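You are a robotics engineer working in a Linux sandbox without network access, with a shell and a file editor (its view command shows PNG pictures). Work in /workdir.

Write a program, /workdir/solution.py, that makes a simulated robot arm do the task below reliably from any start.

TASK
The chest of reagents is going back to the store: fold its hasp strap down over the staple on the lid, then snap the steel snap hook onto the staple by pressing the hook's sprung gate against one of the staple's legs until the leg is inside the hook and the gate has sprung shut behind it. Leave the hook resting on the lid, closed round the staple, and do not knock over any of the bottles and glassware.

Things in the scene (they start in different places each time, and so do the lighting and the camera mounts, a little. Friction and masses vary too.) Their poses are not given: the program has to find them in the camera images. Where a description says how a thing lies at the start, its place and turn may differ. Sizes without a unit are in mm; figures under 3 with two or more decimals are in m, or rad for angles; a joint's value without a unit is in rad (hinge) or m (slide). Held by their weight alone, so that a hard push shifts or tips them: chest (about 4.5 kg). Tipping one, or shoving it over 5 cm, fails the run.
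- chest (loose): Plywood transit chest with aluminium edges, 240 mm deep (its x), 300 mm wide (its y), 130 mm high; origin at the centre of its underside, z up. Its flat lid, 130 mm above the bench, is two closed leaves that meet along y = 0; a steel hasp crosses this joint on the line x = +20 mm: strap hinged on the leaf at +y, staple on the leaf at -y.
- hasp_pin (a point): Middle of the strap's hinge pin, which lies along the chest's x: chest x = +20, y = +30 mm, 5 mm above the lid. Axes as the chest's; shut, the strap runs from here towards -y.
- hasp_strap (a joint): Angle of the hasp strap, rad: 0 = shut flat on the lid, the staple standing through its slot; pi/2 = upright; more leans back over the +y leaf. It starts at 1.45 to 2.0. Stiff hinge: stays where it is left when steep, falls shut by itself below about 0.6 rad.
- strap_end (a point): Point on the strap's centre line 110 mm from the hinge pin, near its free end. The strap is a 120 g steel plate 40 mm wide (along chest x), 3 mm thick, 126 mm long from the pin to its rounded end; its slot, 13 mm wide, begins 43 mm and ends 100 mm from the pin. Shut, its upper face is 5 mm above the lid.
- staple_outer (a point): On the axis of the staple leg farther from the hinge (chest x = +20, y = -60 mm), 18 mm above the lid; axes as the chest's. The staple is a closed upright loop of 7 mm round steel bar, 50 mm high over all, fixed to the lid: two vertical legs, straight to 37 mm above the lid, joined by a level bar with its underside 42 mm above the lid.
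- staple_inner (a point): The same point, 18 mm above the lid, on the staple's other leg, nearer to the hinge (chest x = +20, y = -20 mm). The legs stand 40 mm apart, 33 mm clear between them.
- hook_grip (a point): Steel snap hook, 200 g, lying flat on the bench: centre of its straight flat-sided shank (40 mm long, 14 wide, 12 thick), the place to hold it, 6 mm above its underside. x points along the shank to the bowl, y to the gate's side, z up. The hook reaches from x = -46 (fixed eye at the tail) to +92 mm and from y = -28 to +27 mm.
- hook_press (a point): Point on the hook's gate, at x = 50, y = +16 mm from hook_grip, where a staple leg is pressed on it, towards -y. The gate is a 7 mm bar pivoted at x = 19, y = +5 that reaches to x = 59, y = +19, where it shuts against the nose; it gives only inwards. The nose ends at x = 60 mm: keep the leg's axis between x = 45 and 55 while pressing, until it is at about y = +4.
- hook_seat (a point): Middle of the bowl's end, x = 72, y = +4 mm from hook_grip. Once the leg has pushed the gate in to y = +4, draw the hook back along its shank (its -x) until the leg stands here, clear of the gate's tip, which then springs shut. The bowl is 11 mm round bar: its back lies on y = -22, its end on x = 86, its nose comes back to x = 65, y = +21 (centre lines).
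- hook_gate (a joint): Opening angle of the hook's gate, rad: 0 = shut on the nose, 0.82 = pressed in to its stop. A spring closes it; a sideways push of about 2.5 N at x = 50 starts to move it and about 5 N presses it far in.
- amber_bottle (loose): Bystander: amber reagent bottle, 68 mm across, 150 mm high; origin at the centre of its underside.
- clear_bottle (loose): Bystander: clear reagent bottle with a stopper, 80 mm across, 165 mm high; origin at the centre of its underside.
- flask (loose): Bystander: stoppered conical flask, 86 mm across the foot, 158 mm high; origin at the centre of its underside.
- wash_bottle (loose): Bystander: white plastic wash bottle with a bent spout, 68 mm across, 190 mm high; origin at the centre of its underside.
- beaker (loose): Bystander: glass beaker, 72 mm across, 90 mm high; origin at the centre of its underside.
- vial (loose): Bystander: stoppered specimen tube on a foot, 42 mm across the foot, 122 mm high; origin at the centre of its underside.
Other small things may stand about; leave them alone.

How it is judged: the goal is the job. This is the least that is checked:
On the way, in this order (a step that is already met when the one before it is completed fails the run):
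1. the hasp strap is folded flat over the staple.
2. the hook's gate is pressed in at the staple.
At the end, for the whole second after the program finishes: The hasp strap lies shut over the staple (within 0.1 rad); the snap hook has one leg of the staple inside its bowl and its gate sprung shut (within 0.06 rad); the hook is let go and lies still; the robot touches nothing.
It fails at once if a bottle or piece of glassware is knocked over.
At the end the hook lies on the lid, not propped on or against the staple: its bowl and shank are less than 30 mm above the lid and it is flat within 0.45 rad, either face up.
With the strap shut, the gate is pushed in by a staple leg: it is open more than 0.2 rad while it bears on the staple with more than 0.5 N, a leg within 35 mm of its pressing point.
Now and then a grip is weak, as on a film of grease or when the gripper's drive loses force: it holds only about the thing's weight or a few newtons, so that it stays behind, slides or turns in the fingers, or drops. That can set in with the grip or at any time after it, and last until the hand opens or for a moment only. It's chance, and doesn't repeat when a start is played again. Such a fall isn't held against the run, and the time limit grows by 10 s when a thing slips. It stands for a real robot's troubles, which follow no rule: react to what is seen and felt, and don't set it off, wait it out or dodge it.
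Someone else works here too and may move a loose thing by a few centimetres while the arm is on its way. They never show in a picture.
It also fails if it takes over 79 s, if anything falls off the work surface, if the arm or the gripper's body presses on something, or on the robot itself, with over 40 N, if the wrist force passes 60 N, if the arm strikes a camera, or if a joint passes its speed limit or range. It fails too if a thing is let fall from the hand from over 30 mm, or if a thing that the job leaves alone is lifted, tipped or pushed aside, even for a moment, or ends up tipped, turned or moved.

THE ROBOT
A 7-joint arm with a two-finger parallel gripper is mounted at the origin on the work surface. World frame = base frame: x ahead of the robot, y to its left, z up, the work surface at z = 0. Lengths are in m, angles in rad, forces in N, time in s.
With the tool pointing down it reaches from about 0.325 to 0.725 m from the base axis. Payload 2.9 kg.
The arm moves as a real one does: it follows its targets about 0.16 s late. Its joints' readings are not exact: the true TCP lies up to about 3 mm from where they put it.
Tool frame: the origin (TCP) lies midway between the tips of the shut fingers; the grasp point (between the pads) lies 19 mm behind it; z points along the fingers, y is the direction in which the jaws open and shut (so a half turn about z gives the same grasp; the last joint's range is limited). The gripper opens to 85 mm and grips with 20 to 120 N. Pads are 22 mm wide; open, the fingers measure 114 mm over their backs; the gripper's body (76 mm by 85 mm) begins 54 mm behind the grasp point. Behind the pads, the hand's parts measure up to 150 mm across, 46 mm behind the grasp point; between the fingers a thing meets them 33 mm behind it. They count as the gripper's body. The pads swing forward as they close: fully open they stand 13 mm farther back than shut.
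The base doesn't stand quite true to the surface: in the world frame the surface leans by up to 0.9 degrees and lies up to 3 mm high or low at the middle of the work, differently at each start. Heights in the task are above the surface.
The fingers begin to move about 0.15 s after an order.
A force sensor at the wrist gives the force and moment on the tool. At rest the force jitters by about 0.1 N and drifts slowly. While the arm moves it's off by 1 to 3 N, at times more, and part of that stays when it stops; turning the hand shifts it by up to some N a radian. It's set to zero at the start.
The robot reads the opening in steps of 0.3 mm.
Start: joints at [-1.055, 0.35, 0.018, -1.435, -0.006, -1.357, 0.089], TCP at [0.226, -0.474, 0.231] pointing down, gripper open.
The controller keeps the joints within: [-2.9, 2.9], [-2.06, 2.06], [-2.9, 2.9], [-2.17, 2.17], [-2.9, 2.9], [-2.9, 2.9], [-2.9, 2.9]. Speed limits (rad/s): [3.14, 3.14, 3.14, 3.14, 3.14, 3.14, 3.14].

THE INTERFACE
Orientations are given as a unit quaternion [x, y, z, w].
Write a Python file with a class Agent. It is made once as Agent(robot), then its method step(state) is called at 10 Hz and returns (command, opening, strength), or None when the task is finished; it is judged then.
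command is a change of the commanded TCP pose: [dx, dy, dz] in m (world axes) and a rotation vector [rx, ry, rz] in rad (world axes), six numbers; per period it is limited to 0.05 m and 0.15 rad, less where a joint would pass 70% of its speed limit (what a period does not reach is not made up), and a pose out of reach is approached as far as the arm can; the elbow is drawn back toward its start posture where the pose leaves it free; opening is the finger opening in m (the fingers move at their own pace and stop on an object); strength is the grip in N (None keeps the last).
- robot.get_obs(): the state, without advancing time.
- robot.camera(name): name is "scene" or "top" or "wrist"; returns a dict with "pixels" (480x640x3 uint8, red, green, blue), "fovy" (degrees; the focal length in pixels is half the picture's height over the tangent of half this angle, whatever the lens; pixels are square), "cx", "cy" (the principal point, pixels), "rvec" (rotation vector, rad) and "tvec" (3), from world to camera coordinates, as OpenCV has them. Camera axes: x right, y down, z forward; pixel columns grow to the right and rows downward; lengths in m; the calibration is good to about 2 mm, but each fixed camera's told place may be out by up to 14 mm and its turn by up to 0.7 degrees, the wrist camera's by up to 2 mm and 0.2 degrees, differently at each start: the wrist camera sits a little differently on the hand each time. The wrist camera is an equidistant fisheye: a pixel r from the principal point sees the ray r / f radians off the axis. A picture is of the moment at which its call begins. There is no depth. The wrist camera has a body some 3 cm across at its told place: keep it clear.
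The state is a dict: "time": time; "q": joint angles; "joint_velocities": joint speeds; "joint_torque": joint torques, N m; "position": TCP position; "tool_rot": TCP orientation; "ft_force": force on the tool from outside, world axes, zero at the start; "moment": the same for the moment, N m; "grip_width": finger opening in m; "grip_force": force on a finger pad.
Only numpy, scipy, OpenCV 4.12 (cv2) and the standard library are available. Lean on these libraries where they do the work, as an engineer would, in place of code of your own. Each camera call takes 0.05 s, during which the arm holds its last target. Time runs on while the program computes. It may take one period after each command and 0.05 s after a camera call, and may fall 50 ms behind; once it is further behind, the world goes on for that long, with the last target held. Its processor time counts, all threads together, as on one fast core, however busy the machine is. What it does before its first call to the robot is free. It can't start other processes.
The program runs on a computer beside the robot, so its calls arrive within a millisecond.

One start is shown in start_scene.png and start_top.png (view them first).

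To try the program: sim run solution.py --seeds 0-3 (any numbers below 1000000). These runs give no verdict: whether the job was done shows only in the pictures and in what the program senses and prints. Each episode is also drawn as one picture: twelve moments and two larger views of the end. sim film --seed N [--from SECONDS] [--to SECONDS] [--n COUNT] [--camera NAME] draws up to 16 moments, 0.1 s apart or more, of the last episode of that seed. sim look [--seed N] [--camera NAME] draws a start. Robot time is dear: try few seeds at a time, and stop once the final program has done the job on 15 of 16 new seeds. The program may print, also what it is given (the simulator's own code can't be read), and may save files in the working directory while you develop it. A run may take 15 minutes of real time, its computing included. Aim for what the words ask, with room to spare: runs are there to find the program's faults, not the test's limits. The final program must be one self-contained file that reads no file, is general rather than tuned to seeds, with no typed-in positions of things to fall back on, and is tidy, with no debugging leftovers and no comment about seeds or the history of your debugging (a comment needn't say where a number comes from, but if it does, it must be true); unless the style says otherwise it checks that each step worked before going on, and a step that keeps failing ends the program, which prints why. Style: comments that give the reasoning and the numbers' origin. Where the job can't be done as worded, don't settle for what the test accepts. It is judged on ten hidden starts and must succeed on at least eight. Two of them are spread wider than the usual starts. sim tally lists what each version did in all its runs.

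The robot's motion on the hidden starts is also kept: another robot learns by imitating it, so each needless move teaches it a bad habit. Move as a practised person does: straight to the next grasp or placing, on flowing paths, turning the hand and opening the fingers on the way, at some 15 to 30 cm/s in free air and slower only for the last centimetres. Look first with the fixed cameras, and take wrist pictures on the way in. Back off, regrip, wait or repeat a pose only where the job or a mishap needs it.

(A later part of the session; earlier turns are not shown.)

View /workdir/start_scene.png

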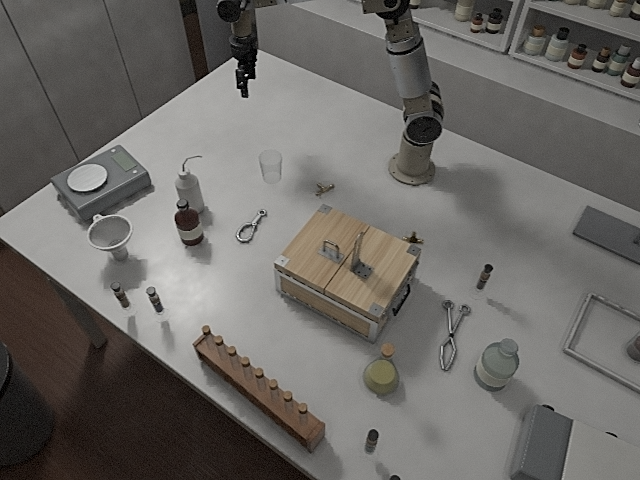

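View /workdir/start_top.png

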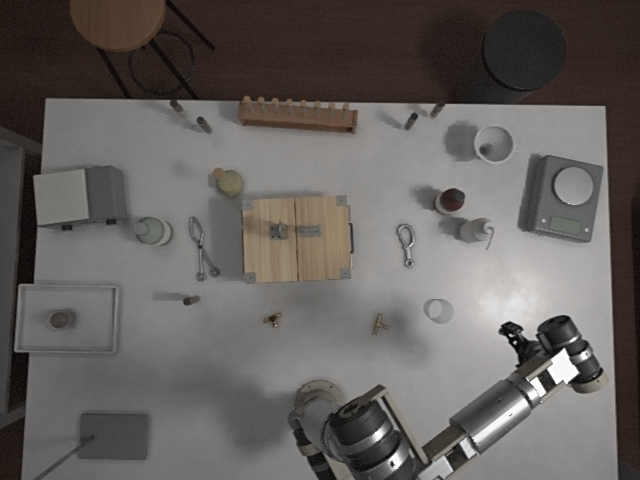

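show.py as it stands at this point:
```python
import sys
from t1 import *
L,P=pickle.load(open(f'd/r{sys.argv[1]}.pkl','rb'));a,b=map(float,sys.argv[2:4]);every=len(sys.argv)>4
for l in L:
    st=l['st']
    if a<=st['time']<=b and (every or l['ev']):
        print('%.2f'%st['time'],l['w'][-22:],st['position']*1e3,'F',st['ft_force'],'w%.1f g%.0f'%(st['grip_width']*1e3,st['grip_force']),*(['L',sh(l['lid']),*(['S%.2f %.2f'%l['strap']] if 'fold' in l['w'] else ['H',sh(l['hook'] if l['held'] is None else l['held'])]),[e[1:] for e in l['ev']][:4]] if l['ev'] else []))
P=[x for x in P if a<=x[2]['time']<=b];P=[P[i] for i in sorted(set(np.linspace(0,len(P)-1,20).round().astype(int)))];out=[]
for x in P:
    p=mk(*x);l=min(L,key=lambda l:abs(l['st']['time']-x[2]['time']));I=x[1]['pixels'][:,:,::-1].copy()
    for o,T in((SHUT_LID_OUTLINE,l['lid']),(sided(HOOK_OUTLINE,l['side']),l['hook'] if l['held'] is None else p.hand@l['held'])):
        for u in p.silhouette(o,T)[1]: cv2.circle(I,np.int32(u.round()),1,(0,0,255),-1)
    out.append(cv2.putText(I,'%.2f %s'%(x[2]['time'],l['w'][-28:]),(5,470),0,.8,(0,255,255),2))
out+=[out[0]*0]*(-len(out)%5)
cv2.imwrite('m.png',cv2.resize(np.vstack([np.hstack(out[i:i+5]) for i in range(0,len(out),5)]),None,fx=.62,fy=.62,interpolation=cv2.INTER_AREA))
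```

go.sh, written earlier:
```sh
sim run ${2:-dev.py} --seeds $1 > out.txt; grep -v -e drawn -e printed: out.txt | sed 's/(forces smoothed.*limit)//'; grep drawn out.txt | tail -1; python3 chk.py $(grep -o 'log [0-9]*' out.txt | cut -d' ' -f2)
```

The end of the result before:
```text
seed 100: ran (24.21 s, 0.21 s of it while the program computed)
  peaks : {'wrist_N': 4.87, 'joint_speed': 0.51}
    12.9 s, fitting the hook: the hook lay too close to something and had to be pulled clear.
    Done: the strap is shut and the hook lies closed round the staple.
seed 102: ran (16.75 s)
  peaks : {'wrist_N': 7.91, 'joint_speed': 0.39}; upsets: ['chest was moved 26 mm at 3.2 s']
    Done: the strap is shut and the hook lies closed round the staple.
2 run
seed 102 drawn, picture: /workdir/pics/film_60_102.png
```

```bash
cd /workdir && cat p1.py p2.py p3.py | cmp - solution.py && grep -c -e beside_strap -e LEAST_ROOM solution.py; sim tally | tail -8; sim run solution.py --seeds 200-207
```

```text
6
version 18, dev2.py: 1 runs, on seeds 27; peak wrist force 7 N, highest fall 157 mm, largest shift of a thing to be left alone 0 mm
version 19, dev2.py: 1 runs, on seeds 27; peak wrist force 4 N, highest fall 157 mm, largest shift of a thing to be left alone 0 mm
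version 20, dev2.py: 2 runs, on seeds 14,29; peak wrist force 5 N, highest fall 170 mm, largest shift of a thing to be left alone 0 mm
version 21, dev2.py: 1 runs, on seeds 15; peak wrist force 5 N, highest fall 1 mm, largest shift of a thing to be left alone 0 mm
version 22, dev2.py: 1 runs, on seeds 16; peak wrist force 5 N, highest fall 1 mm, largest shift of a thing to be left alone 0 mm
version 23, solution.py: 4 runs, on seeds 100-103; peak wrist force 10 N, highest fall 2 mm, largest shift of a thing to be left alone 0 mm
version 24, dev.py: 2 runs, on seeds 100,102; peak wrist force 10 N, highest fall 1 mm, largest shift of a thing to be left alone 0 mm
version 25, solution.py as it stands: 2 runs, on seeds 100,102; peak wrist force 8 N, highest fall 1 mm, largest shift of a thing to be left alone 0 mm
seed 200: ran (15.11 s, 0.06 s of it while the program computed)
  peaks (forces smoothed over 0.04 s; joint_speed as a share of its limit): {'wrist_N': 5.14, 'joint_speed': 0.21}
  printed:
    Done: the strap is shut and the hook lies closed round the staple.
seed 201: ran (33.38 s, 0.58 s of it while the program computed)
  peaks (forces smoothed over 0.04 s; joint_speed as a share of its limit): {'wrist_N': 15.95, 'joint_speed': 0.53}
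  printed:
    9.3 s, fitting the hook: the hand met something with 15 N.
    22.0 s, fitting the hook: the hook lay too close to something and had to be pulled clear.
    Done: the strap is shut and the hook lies closed round the staple.
seed 202: ran (17.71 s, 0.06 s of it while the program computed)
  peaks (forces smoothed over 0.04 s; joint_speed as a share of its limit): {'wrist_N': 4.62, 'joint_speed': 0.49}
  printed:
    Done: the strap is shut and the hook lies closed round the staple.
seed 203: ran (16.86 s, 0.06 s of it while the program computed)
  peaks (forces smoothed over 0.04 s; joint_speed as a share of its limit): {'wrist_N': 4.31, 'joint_speed': 0.46}; upsets: ['chest was moved 23 mm at 11.4 s']
  printed:
    11.4 s, fitting the hook: the chest moved as the hook came up to the staple.
    Done: the strap is shut and the hook lies closed round the staple.
seed 204: ran (15.5 s, 0.05 s of it while the program computed)
  peaks (forces smoothed over 0.04 s; joint_speed as a share of its limit): {'wrist_N': 4.44, 'joint_speed': 0.5}
  printed:
    Done: the strap is shut and the hook lies closed round the staple.
seed 205: ran (24.77 s, 0.17 s of it while the program computed)
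  peaks (forces smoothed over 0.04 s; joint_speed as a share of its limit): {'wrist_N': 7.44, 'joint_speed': 0.51}; upsets: ['chest was moved 21 mm at 4.0 s']
  printed:
    12.9 s, fitting the hook: the hook lay too close to something and had to be pulled clear.
    Done: the strap is shut and the hook lies closed round the staple.
seed 206: ran (18.62 s, 0.07 s of it while the program computed)
  peaks (forces smoothed over 0.04 s; joint_speed as a share of its limit): {'wrist_N': 4.75, 'joint_speed': 0.3}; upsets: ['chest was moved 22 mm at 13.1 s']
  printed:
    13.2 s, fitting the hook: the chest moved as the hook came up to the staple.
    Done: the strap is shut and the hook lies closed round the staple.
seed 207: ran (16.55 s, 0.05 s of it while the program computed)
  peaks (forces smoothed over 0.04 s; joint_speed as a share of its limit): {'wrist_N': 5.01, 'joint_speed': 0.36}; upsets: ['chest was moved 16 mm at 2.0 s']
  printed:
    Done: the strap is shut and the hook lies closed round the staple.
seed 200 drawn, picture: /workdir/pics/film_68_200.png
seed 201 drawn, picture: /workdir/pics/film_68_201.png
seed 202 drawn, picture: /workdir/pics/film_68_202.png
seed 203 drawn, picture: /workdir/pics/film_68_203.png
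seed 204 drawn, picture: /workdir/pics/film_68_204.png
seed 205 drawn, picture: /workdir/pics/film_68_205.png
seed 206 drawn, picture: /workdir/pics/film_68_206.png
seed 207 drawn, picture: /workdir/pics/film_68_207.png
8 run
```

```bash
cd /workdir && sim tally | tail -1; sim film --seed 201 --from 5 --to 22 --n 16 --camera wrist; sim film --seed 205 --from 4.5 --to 13 --n 12 --camera wrist
```

View /workdir/pics/film_68_201.png

View /workdir/pics/film_68_205.png

```text
version 25, solution.py as it stands: 10 runs, on seeds 100,102,200-207; peak wrist force 16 N, highest fall 2 mm, largest shift of a thing to be left alone 0 mm
picture: /workdir/pics/part_3_201.png
picture: /workdir/pics/part_4_205.png
```

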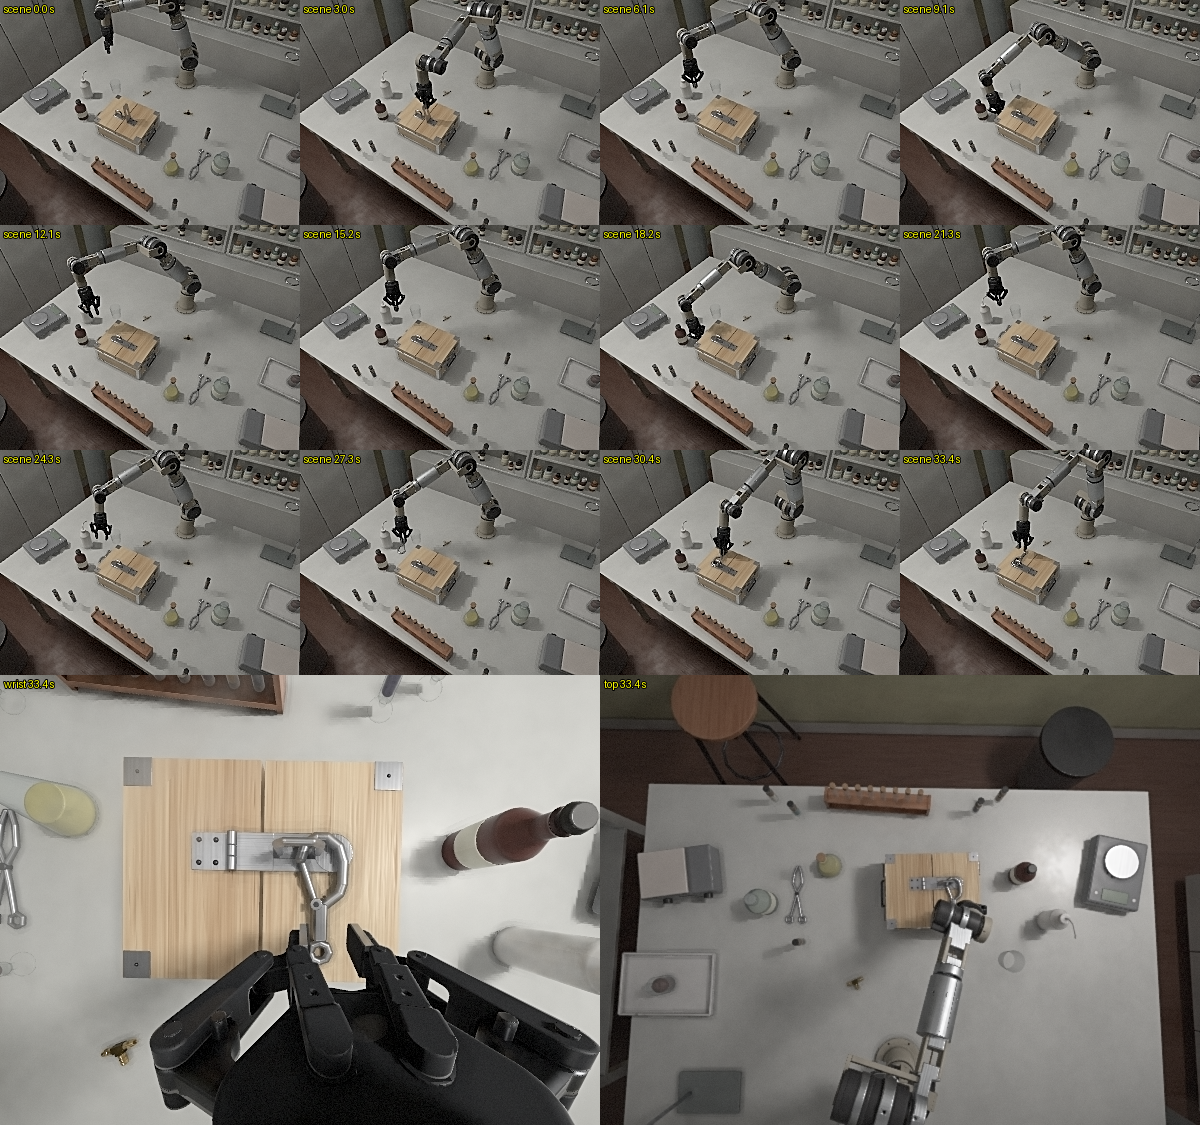

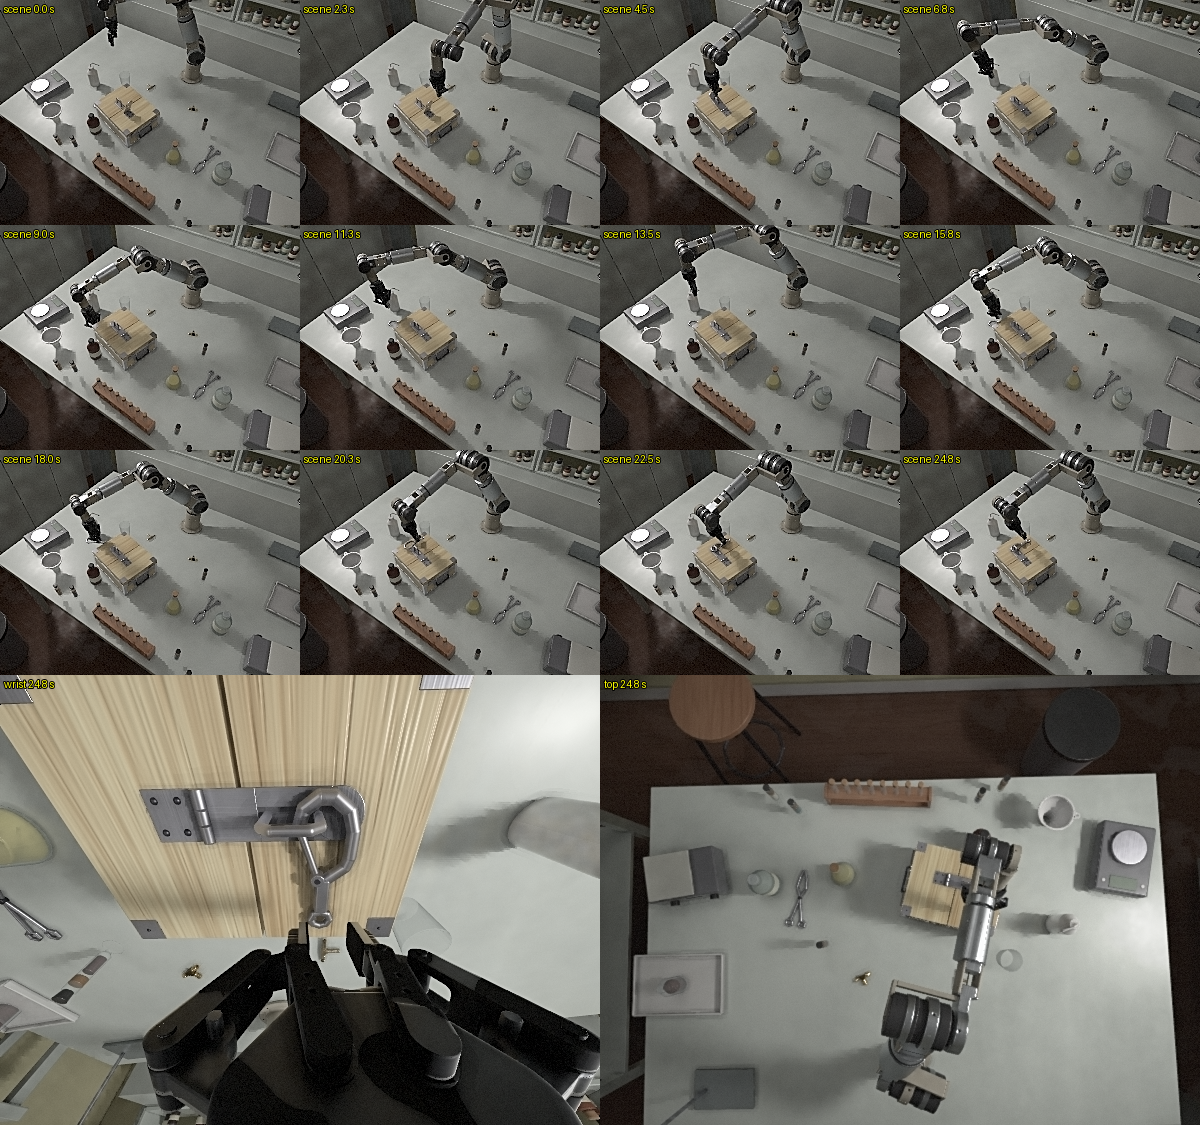

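View /workdir/pics/part_3_201.png

View /workdir/pics/part_4_205.png

```bash
cd /workdir && sh go.sh 201; python3 show.py $(grep -o 'log [0-9]*' out.txt | cut -d' ' -f2) 4.5 16 1; cat t1.py | head -20
```

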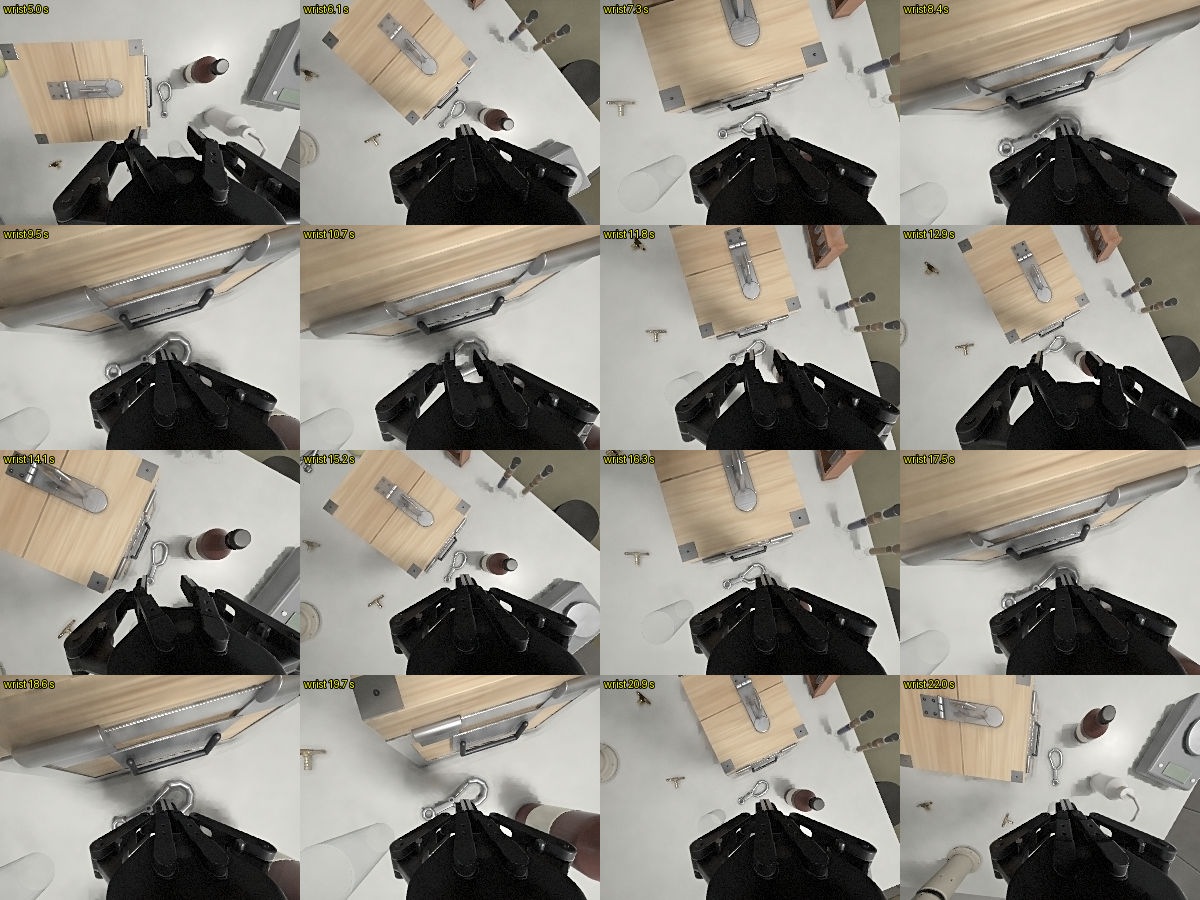

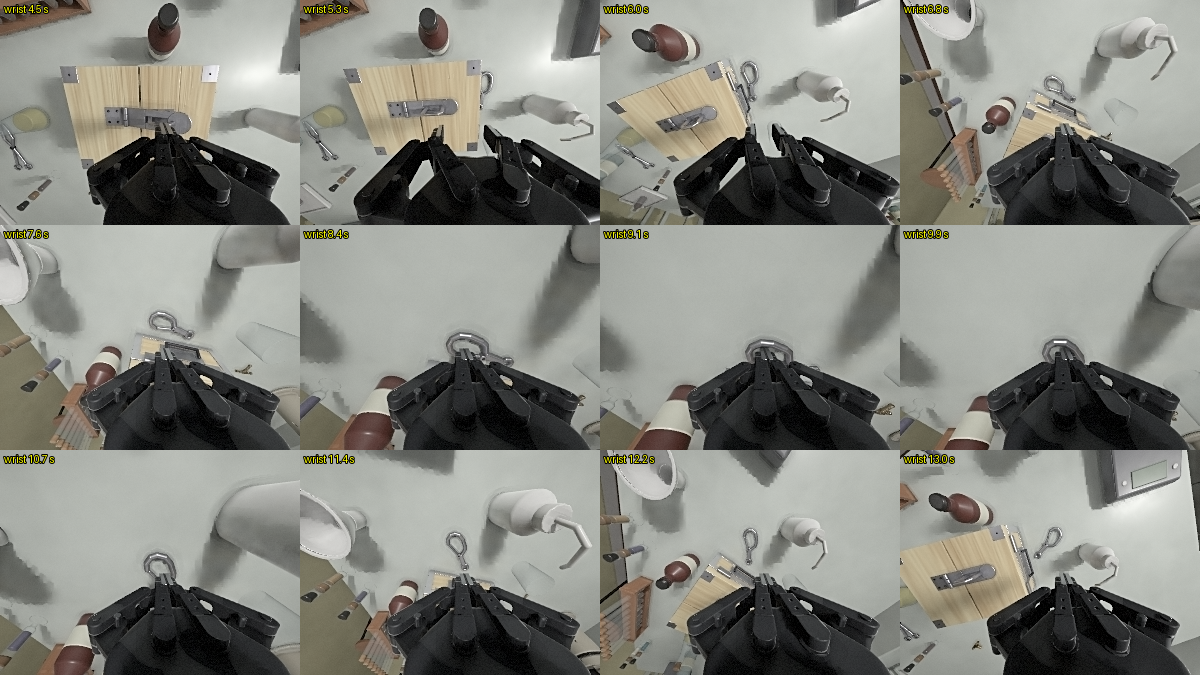

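```text
seed 201: ran (33.38 s, 0.48 s of it while the program computed)
  peaks : {'wrist_N': 15.95, 'joint_speed': 0.55}
    9.3 s, fitting the hook: the hand met something with 15 N.
    21.7 s, fitting the hook: the hook lay too close to something and had to be pulled clear.
    Done: the strap is shut and the hook lies closed round the staple.
    log 4883 cpu max 0.36 grasp [-15.0, 0.3, -0.25, 15.28] side 1 leg [73.  2.] z 7
1 run
seed 201 drawn, picture: /workdir/pics/film_69_201.png
4883 kind 0 at [ 105.8 -121.1] moved [-4.  2.] kind 0 at [ 106.3 -116.9] moved [-5.  3.] kind 2 at [111.5 -66.2] moved [15. -8.] kind 3 at [  64.  -135.3] moved [-27.   0.] {'fold_': 3, 'pick_': 15, 'ease_': 16, 'regai': 8, 'bring': 7, 'snap_': 4, 'let_g': 1, 'withd': 1, '': 1}
4.50 on_staple.pick_hook.go [ 585.5 -164.6  213.4] F [0.4 2.6 1.4] w28.2 g0
4.60 on_staple.pick_hook.go [ 578.1 -180.6  217.9] F [-1.   1.1  1.1] w43.4 g0 L [ 565.8 -101.8  122.9] [ 1.4 -0.6  0.7] H [ 515.6 -314.    -2.8] [0.4 0.1 0.1] [(0.97, 166), (2.41, 93)]
4.75 on_staple.pick_hook.go [ 564.1 -214.3  222.5] F [0.2 0.6 0.8] w65.3 g0
4.85 ook.drag_hook_clear.go [ 553.4 -237.1  223.5] F [0.2 1.3 0.6] w68.0 g0 L [ 566.8 -102.3  122.9] [ 1.4 -0.4  0.8] H [ 516.1 -316.1   -3.2] [ 1.8 -0.  -0. ] [(0.98, 177), (3.07, 113)]
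5.07 ook.drag_hook_clear.go [ 528.2 -285.9  226.9] F [ 2.3  6.6 -1. ] w68.0 g0
5.17 ook.drag_hook_clear.go [ 529.3 -296.3  228.8] F [1.6 1.9 1.3] w62.1 g0
5.27 ook.drag_hook_clear.go [ 520.1 -320.5  229.3] F [-0.4  0.2  0.6] w47.5 g0
5.37 ook.drag_hook_clear.go [ 511.8 -336.2  230. ] F [-1.6 -2.2  1.2] w32.4 g0
5.47 ook.drag_hook_clear.go [ 518.3 -334.7  229.2] F [ 0.3 -0.1  0.6] w17.2 g0
5.57 ook.drag_hook_clear.go [ 525.5 -331.3  228.8] F [-0.3 -0.3  0.8] w2.1 g0
5.67 ook.drag_hook_clear.go [ 531.8 -326.6  228.4] F [0.9 0.7 1.2] w0.0 g0
5.77 ook.drag_hook_clear.go [ 535.4 -325.8  229.2] F [-1.2 -0.   1.4] w0.0 g0
5.87 ook.drag_hook_clear.go [ 541.4 -324.7  229.8] F [ 0.1 -0.6  0.7] w0.0 g0
5.97 ook.drag_hook_clear.go [ 546.4 -323.1  229.9] F [0.  0.4 0.9] w0.0 g0
6.07 ook.drag_hook_clear.go [ 550.4 -322.8  229.8] F [-0.4  0.5  1.4] w0.0 g0
6.17 ook.drag_hook_clear.go [ 553.7 -323.6  229.6] F [-0.4  0.   1.1] w0.0 g0
6.27 ook.drag_hook_clear.go [ 558.4 -322.6  229.6] F [-0.8  0.3  1.4] w0.0 g0
6.37 ook.drag_hook_clear.go [ 563.6 -320.5  229.5] F [-0.5 -0.7  1.1] w0.0 g0
6.47 ook.drag_hook_clear.go [ 568.9 -318.1  228.5] F [0.2 0.6 0.9] w0.0 g0
6.57 ook.drag_hook_clear.go [ 573.5 -316.3  223.7] F [-0.2 -0.1  1.1] w0.0 g0
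6.67 ook.drag_hook_clear.go [ 575.8 -315.2  213.8] F [0.  1.1 0.3] w0.0 g0
6.77 ook.drag_hook_clear.go [ 578.3 -316.8  201.1] F [-0.3  0.1  0.8] w0.0 g0
6.87 ook.drag_hook_clear.go [ 578.5 -316.4  182.7] F [0.2 0.4 0.7] w0.0 g0
6.97 ook.drag_hook_clear.go [ 578.4 -317.2  165. ] F [-0.2 -0.6  0.5] w0.0 g0
7.07 ook.drag_hook_clear.go [ 578.5 -317.4  147.1] F [ 0.1 -0.8  0.3] w0.0 g0
7.17 ook.drag_hook_clear.go [ 578.6 -317.5  129.2] F [-0.3 -0.   0.5] w0.0 g0
7.27 ook.drag_hook_clear.go [ 578.7 -317.7  111.2] F [-0.9  0.2  1.2] w0.0 g0
7.37 ook.drag_hook_clear.go [ 578.8 -317.8   93.2] F [0.1 0.1 1. ] w0.0 g0
7.47 ook.drag_hook_clear.go [ 578.9 -317.9   75.2] F [-0.7 -0.1  1.3] w0.0 g0
7.57 ook.drag_hook_clear.go [ 578.9 -317.9   57.8] F [-0.2 -0.3  0.8] w0.0 g0
7.67 ook.drag_hook_clear.go [ 578.7 -317.    42. ] F [0.2 0.  0.2] w0.0 g0
7.77 ook.drag_hook_clear.go [ 578.3 -315.7   30.3] F [-0.  -0.1  0.6] w0.0 g0
7.87 ook.drag_hook_clear.go [ 578.3 -315.1   23.2] F [-0.6  0.1  0.5] w0.0 g0
7.97 ook.drag_hook_clear.go [ 578.2 -314.7   18.2] F [-0.6 -0.   0.8] w0.0 g0
8.07 ook.drag_hook_clear.go [ 578.2 -314.4   14.1] F [-0.1 -0.1  0.7] w0.0 g0
8.17 hook_clear.arrive.wait [ 578.1 -314.2   10.2] F [-0.1 -0.1  1. ] w0.0 g0
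8.27 hook_clear.arrive.wait [ 578.1 -314.2    6.5] F [-0.3 -0.1  1. ] w0.0 g0
8.37 hook_clear.arrive.wait [ 578.  -314.1    2.9] F [0.1 0.2 1.1] w0.0 g0
8.47 hook_clear.arrive.wait [ 578.  -314.    -0.3] F [-0.2  0.1  1. ] w0.0 g0
8.57 ook.drag_hook_clear.go [ 578.  -314.    -2.6] F [ 0.1 -0.1  1.1] w0.0 g0
8.67 ook.drag_hook_clear.go [ 577.8 -314.    -3.8] F [-0.2  0.   0.8] w0.0 g0
8.77 ook.drag_hook_clear.go [ 577.7 -314.    -4.1] F [-0.3  0.   0.8] w0.0 g0
8.87 ook.drag_hook_clear.go [ 577.2 -314.3   -4.5] F [ 1.7 -0.2  5.3] w0.0 g2
8.97 ook.drag_hook_clear.go [ 577.2 -314.2   -4.7] F [ 4.3 -3.5 13.9] w0.0 g6
9.07 ook.drag_hook_clear.go [ 576.1 -314.    -4.6] F [10.1 -3.  11.4] w0.0 g5
9.17 ook.drag_hook_clear.go [ 571.8 -313.5   -4.6] F [10.1 -0.  11.5] w0.0 g5
9.27 persist.ease_off.wait [ 566.5 -314.    -4.6] F [10.8  1.8 11.9] w0.0 g6
9.37 persist.ease_off.wait [ 562.8 -314.9   -4.6] F [ 8.6  1.8 12.5] w-0.0 g6
9.47 persist.ease_off.wait [ 563.  -314.8   -4.5] F [ 1.6 -0.7  9.8] w-0.0 g5
9.57 egain_hook.let_go.wait [ 563.2 -314.8   -4.4] F [-0.9 -0.5  4.6] w-0.0 g2
9.67 egain_hook.let_go.wait [ 564.6 -314.6   -4.1] F [-1.4  0.3  0.3] w0.0 g0
9.77 egain_hook.let_go.wait [ 568.4 -312.6   -2.5] F [-0.  -0.7  0.8] w5.9 g0
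9.87 rsist.regain_hook.wait [ 569.4 -311.6   -1.7] F [-0.4 -0.2  4.4] w19.0 g16
9.97 rsist.regain_hook.wait [ 569.5 -311.8   -0.3] F [-0.8  1.1  7.5] w22.0 g17
10.07 rsist.regain_hook.wait [ 569.6 -311.7   -0.2] F [-0.6  0.8  6.2] w22.0 g16
10.17 k.find_hook.rise_to.go [ 569.5 -311.8   -0.1] F [-0.6  0.8  5.7] w22.0 g16 L [ 566.8 -102.3  122.9] [ 1.4 -0.4  0.8] H [ 516.1 -316.1   -3.2] [ 1.8 -0.  -0. ] [(1.93, 35), (0.6, 116), (0.57, 111), (0.83, 112)]
10.32 k.find_hook.rise_to.go [ 569.5 -311.7   -0.1] F [-0.4  0.9  5.1] w22.0 g16
10.42 k.find_hook.rise_to.go [ 569.5 -311.6    0.3] F [-0.6  1.1  5. ] w22.9 g15
10.52 k.find_hook.rise_to.go [ 568.9 -311.1    1.4] F [-0.5  0.7  5.6] w26.1 g15
10.62 k.find_hook.rise_to.go [ 568.  -311.6    7.2] F [ 1.3 -1.  -1.2] w30.0 g0
10.72 k.find_hook.rise_to.go [ 568.5 -312.6   23.1] F [-0.1 -0.2  0.8] w30.0 g0
10.82 k.find_hook.rise_to.go [ 569.3 -313.6   42.4] F [0.3 0.  1. ] w30.0 g0
10.92 k.find_hook.rise_to.go [ 569.2 -314.4   60.7] F [-0.7  0.2  1.2] w30.0 g0
11.02 k.find_hook.rise_to.go [ 568.8 -315.1   78.5] F [-0.9 -0.5  1.4] w30.0 g0
11.12 k.find_hook.rise_to.go [ 568.7 -315.3   96.5] F [-0.2 -0.6  0.5] w30.0 g0
11.22 k.find_hook.rise_to.go [ 568.7 -315.4  114.5] F [-0.3  0.6  1. ] w30.0 g0
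11.32 k.find_hook.rise_to.go [ 568.8 -315.4  132.5] F [-0.3 -0.3  0.9] w30.0 g0
11.42 .find_hook.arrive.wait [ 568.9 -315.2  150.5] F [-0.8  0.3  1.4] w30.0 g0
11.52 .find_hook.arrive.wait [ 569.1 -315.   168.6] F [-0.6  0.2  1.4] w30.0 g0
11.62 .find_hook.arrive.wait [ 569.4 -314.7  186.5] F [-0.2  0.2  0.7] w30.0 g0
11.72 .find_hook.arrive.wait [ 569.8 -314.3  202.8] F [ 0.1 -0.   0.5] w30.0 g0
11.82 .find_hook.arrive.wait [ 570.  -313.7  214.6] F [-0.5  0.1  2.3] w30.0 g0
11.92 on_staple.pick_hook.go [ 570.  -313.4  220.9] F [-0.1 -0.2  1.4] w30.0 g0 L [ 567.6 -101.8  123.8] [ 1.6 -0.2  0.1] H [ 518.4 -322.    -2.4] [8.3 0.  0. ] [(0.95, 125), (3.4, 69), (3.28, 70), (0.67, 111)]
12.23 on_staple.pick_hook.go [ 569.8 -313.3  224.8] F [0.  0.3 0.7] w30.0 g0 L [ 567.6 -101.9  124. ] [ 1.6 -0.2  0.3] H [ 518.4 -322.    -2.8] [8.3 0.  0. ] [(0.96, 129), (3.34, 71)]
12.38 on_staple.pick_hook.go [ 569.9 -313.5  226.3] F [1.1 0.2 0.9] w43.4 g0
12.48 on_staple.pick_hook.go [ 568.1 -315.2  227.3] F [-0.3 -0.2  0.8] w57.9 g0 L [ 567.7 -101.7  124. ] [ 1.7 -0.1  0.3] H [ 518.4 -322.    -2.8] [8.3 0.  0. ] [(0.99, 129), (3.27, 47)]
12.63 on_staple.pick_hook.go [ 562.4 -318.   227.5] F [0.3 0.4 1.4] w63.9 g0
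12.73 on_staple.pick_hook.go [ 556.5 -320.7  227.6] F [-0.3 -0.8  0.3] w63.9 g0 L [ 568.1 -101.9  124.2] [ 1.6 -0.1  0.3] H [ 518.6 -322.1   -2.1] [8.3 0.  0. ] [(0.99, 134), (3.15, 71)]
12.88 on_staple.pick_hook.go [ 547.3 -323.9  228.1] F [-0.  -0.   1.4] w63.9 g0
12.98 on_staple.pick_hook.go [ 542.5 -324.8  228.1] F [0.7 0.2 1.1] w63.9 g0 L [ 568.5 -102.6  124.8] [ 1.6 -0.1  0.5] H [ 519.  -322.5   -2.5] [ 8.5 -0.   0. ] [(0.91, 152), (3.17, 88)]
13.13 on_staple.pick_hook.go [ 535.  -327.5  228.2] F [ 0.7 -0.1  1. ] w63.9 g0
13.23 on_staple.pick_hook.go [ 529.2 -330.4  226.8] F [-0.1 -0.1  0.7] w63.9 g0 L [ 568.7 -103.8  125.2] [ 1.6 -0.1  0.5] H [ 519.3 -323.1   -2.1] [ 8.4 -0.   0. ] [(0.93, 170), (3.27, 95)]
13.38 on_staple.pick_hook.go [ 524.1 -333.4  219.3] F [-0.4  0.4  2.2] w63.9 g0
13.48 on_staple.pick_hook.go [ 522.6 -334.1  206.6] F [ 0.  -0.1  1. ] w63.9 g0 L [ 568.9 -105.4  125.2] [ 1.4 -0.1  0.4] H [ 519.2 -323.3   -1.4] [ 8.4  0.  -0. ] [(0.82, 147), (3.38, 96)]
13.63 _hook_clear.rise_to.go [ 522.5 -335.   186.6] F [-0.5 -0.3  1.5] w63.9 g0
13.73 _hook_clear.rise_to.go [ 522.8 -335.1  167.4] F [-0.2  0.2  0.1] w63.9 g0
13.83 _hook_clear.rise_to.go [ 522.8 -335.3  148.4] F [0.3 1.  0.7] w57.9 g0
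13.93 _hook_clear.rise_to.go [ 522.4 -335.4  132.6] F [-0.8  0.3 -0.2] w43.1 g0
14.03 _hook_clear.rise_to.go [ 521.1 -336.2  123.5] F [-0.7  0.4 -0.7] w27.9 g0
14.13 _hook_clear.rise_to.go [ 519.6 -336.7  123.5] F [ 0.  -0.   0.8] w13.1 g0
14.23 _hook_clear.rise_to.go [ 517.6 -334.8  129.9] F [-0.3 -0.4 -0.2] w0.3 g0
14.33 ook.drag_hook_clear.go [ 518.4 -335.9  146.8] F [-0.1 -0.4  0.9] w0.0 g0
14.43 ook.drag_hook_clear.go [ 518.6 -336.1  164.2] F [-0.4 -0.7  0.8] w0.0 g0
14.53 ook.drag_hook_clear.go [ 518.8 -336.2  181.9] F [-0.1 -0.4  0.9] w0.0 g0
14.63 ook.drag_hook_clear.go [ 519.6 -336.1  198.6] F [0.2 0.1 1.1] w0.0 g0
14.73 ook.drag_hook_clear.go [ 522.  -335.1  211.2] F [-0.6  0.2  0.9] w0.0 g0
14.83 ook.drag_hook_clear.go [ 526.7 -333.5  222.2] F [-1.  -0.1  2.1] w0.0 g0
14.93 ook.drag_hook_clear.go [ 532.7 -330.8  225.6] F [-0.5  0.6  0.8] w0.0 g0
15.03 ook.drag_hook_clear.go [ 539.4 -328.1  226.6] F [-0.2 -0.5  1.4] w0.0 g0
15.13 ook.drag_hook_clear.go [ 546.5 -325.3  227. ] F [-0.1 -0.1  0.2] w0.0 g0
15.23 ook.drag_hook_clear.go [ 553.7 -322.5  227.1] F [ 0.  -0.2  0.6] w0.0 g0
15.33 ook.drag_hook_clear.go [ 560.9 -319.9  227.2] F [-0.1 -0.1  1. ] w0.0 g0
15.43 ook.drag_hook_clear.go [ 567.2 -318.2  226.7] F [ 0.4 -0.   1. ] w0.0 g0
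15.53 ook.drag_hook_clear.go [ 573.  -318.4  223.7] F [ 0.3 -0.2  1.2] w0.0 g0
15.63 ook.drag_hook_clear.go [ 575.9 -318.9  215.5] F [ 1.4 -0.5  1.5] w0.0 g0
15.73 ook.drag_hook_clear.go [ 578.6 -318.7  204.6] F [0.7 0.3 2.6] w0.0 g0
15.83 ook.drag_hook_clear.go [ 580.5 -317.1  187.9] F [ 0.   0.3 -0.3] w0.0 g0
15.93 ook.drag_hook_clear.go [ 581.2 -316.5  170.3] F [-0.3  0.2  0.5] w0.0 g0
from p1 import *
import pickle,time,glob
np.set_printoptions(precision=1,suppress=True,linewidth=200)
class Fake:
    def __init__(s,c,st): s.c=c;s.st=st
    def get_obs(s): return s.st
    def camera(s,n): return s.c
def mk(n,c,st):
    if c['pixels'].ndim<3: c['pixels']=cv2.imdecode(c['pixels'],1)
    return Picture(Fake(c,st),n)
def sh(T): return f'{T[:3,3]*1e3} {np.degrees(angles(T))}'
if __name__=='__main__':
  L,P=pickle.load(open('d/ex.pkl','rb'))
  out=[]
  for s in range(30):
    c=dict(P[0][1]);I=cv2.imread(f'top/{s}.png');c['pixels']=I[:,:,::-1].copy();t=time.time();p=mk('top',c,P[0][2])
    lid=match_lid(p,[.52,0,.13],(.25,.35),np.arange(-np.pi,np.pi,.1));t1=time.time()
    h=match_hook(p,[.5,0,.006],(.26,.62),np.arange(-np.pi,np.pi,.13),[1],apply(lid,np.c_[WOOD*1.08,0*WOOD[:,0]]));t2=time.time()
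    if s==0: lid0,h0=lid,h[0][1]
    print(s,sh(lid),[round(float(x[0]),2) for x in h],sh(h[0][1]),round(t1-t,2),round(t2-t1,2))
```

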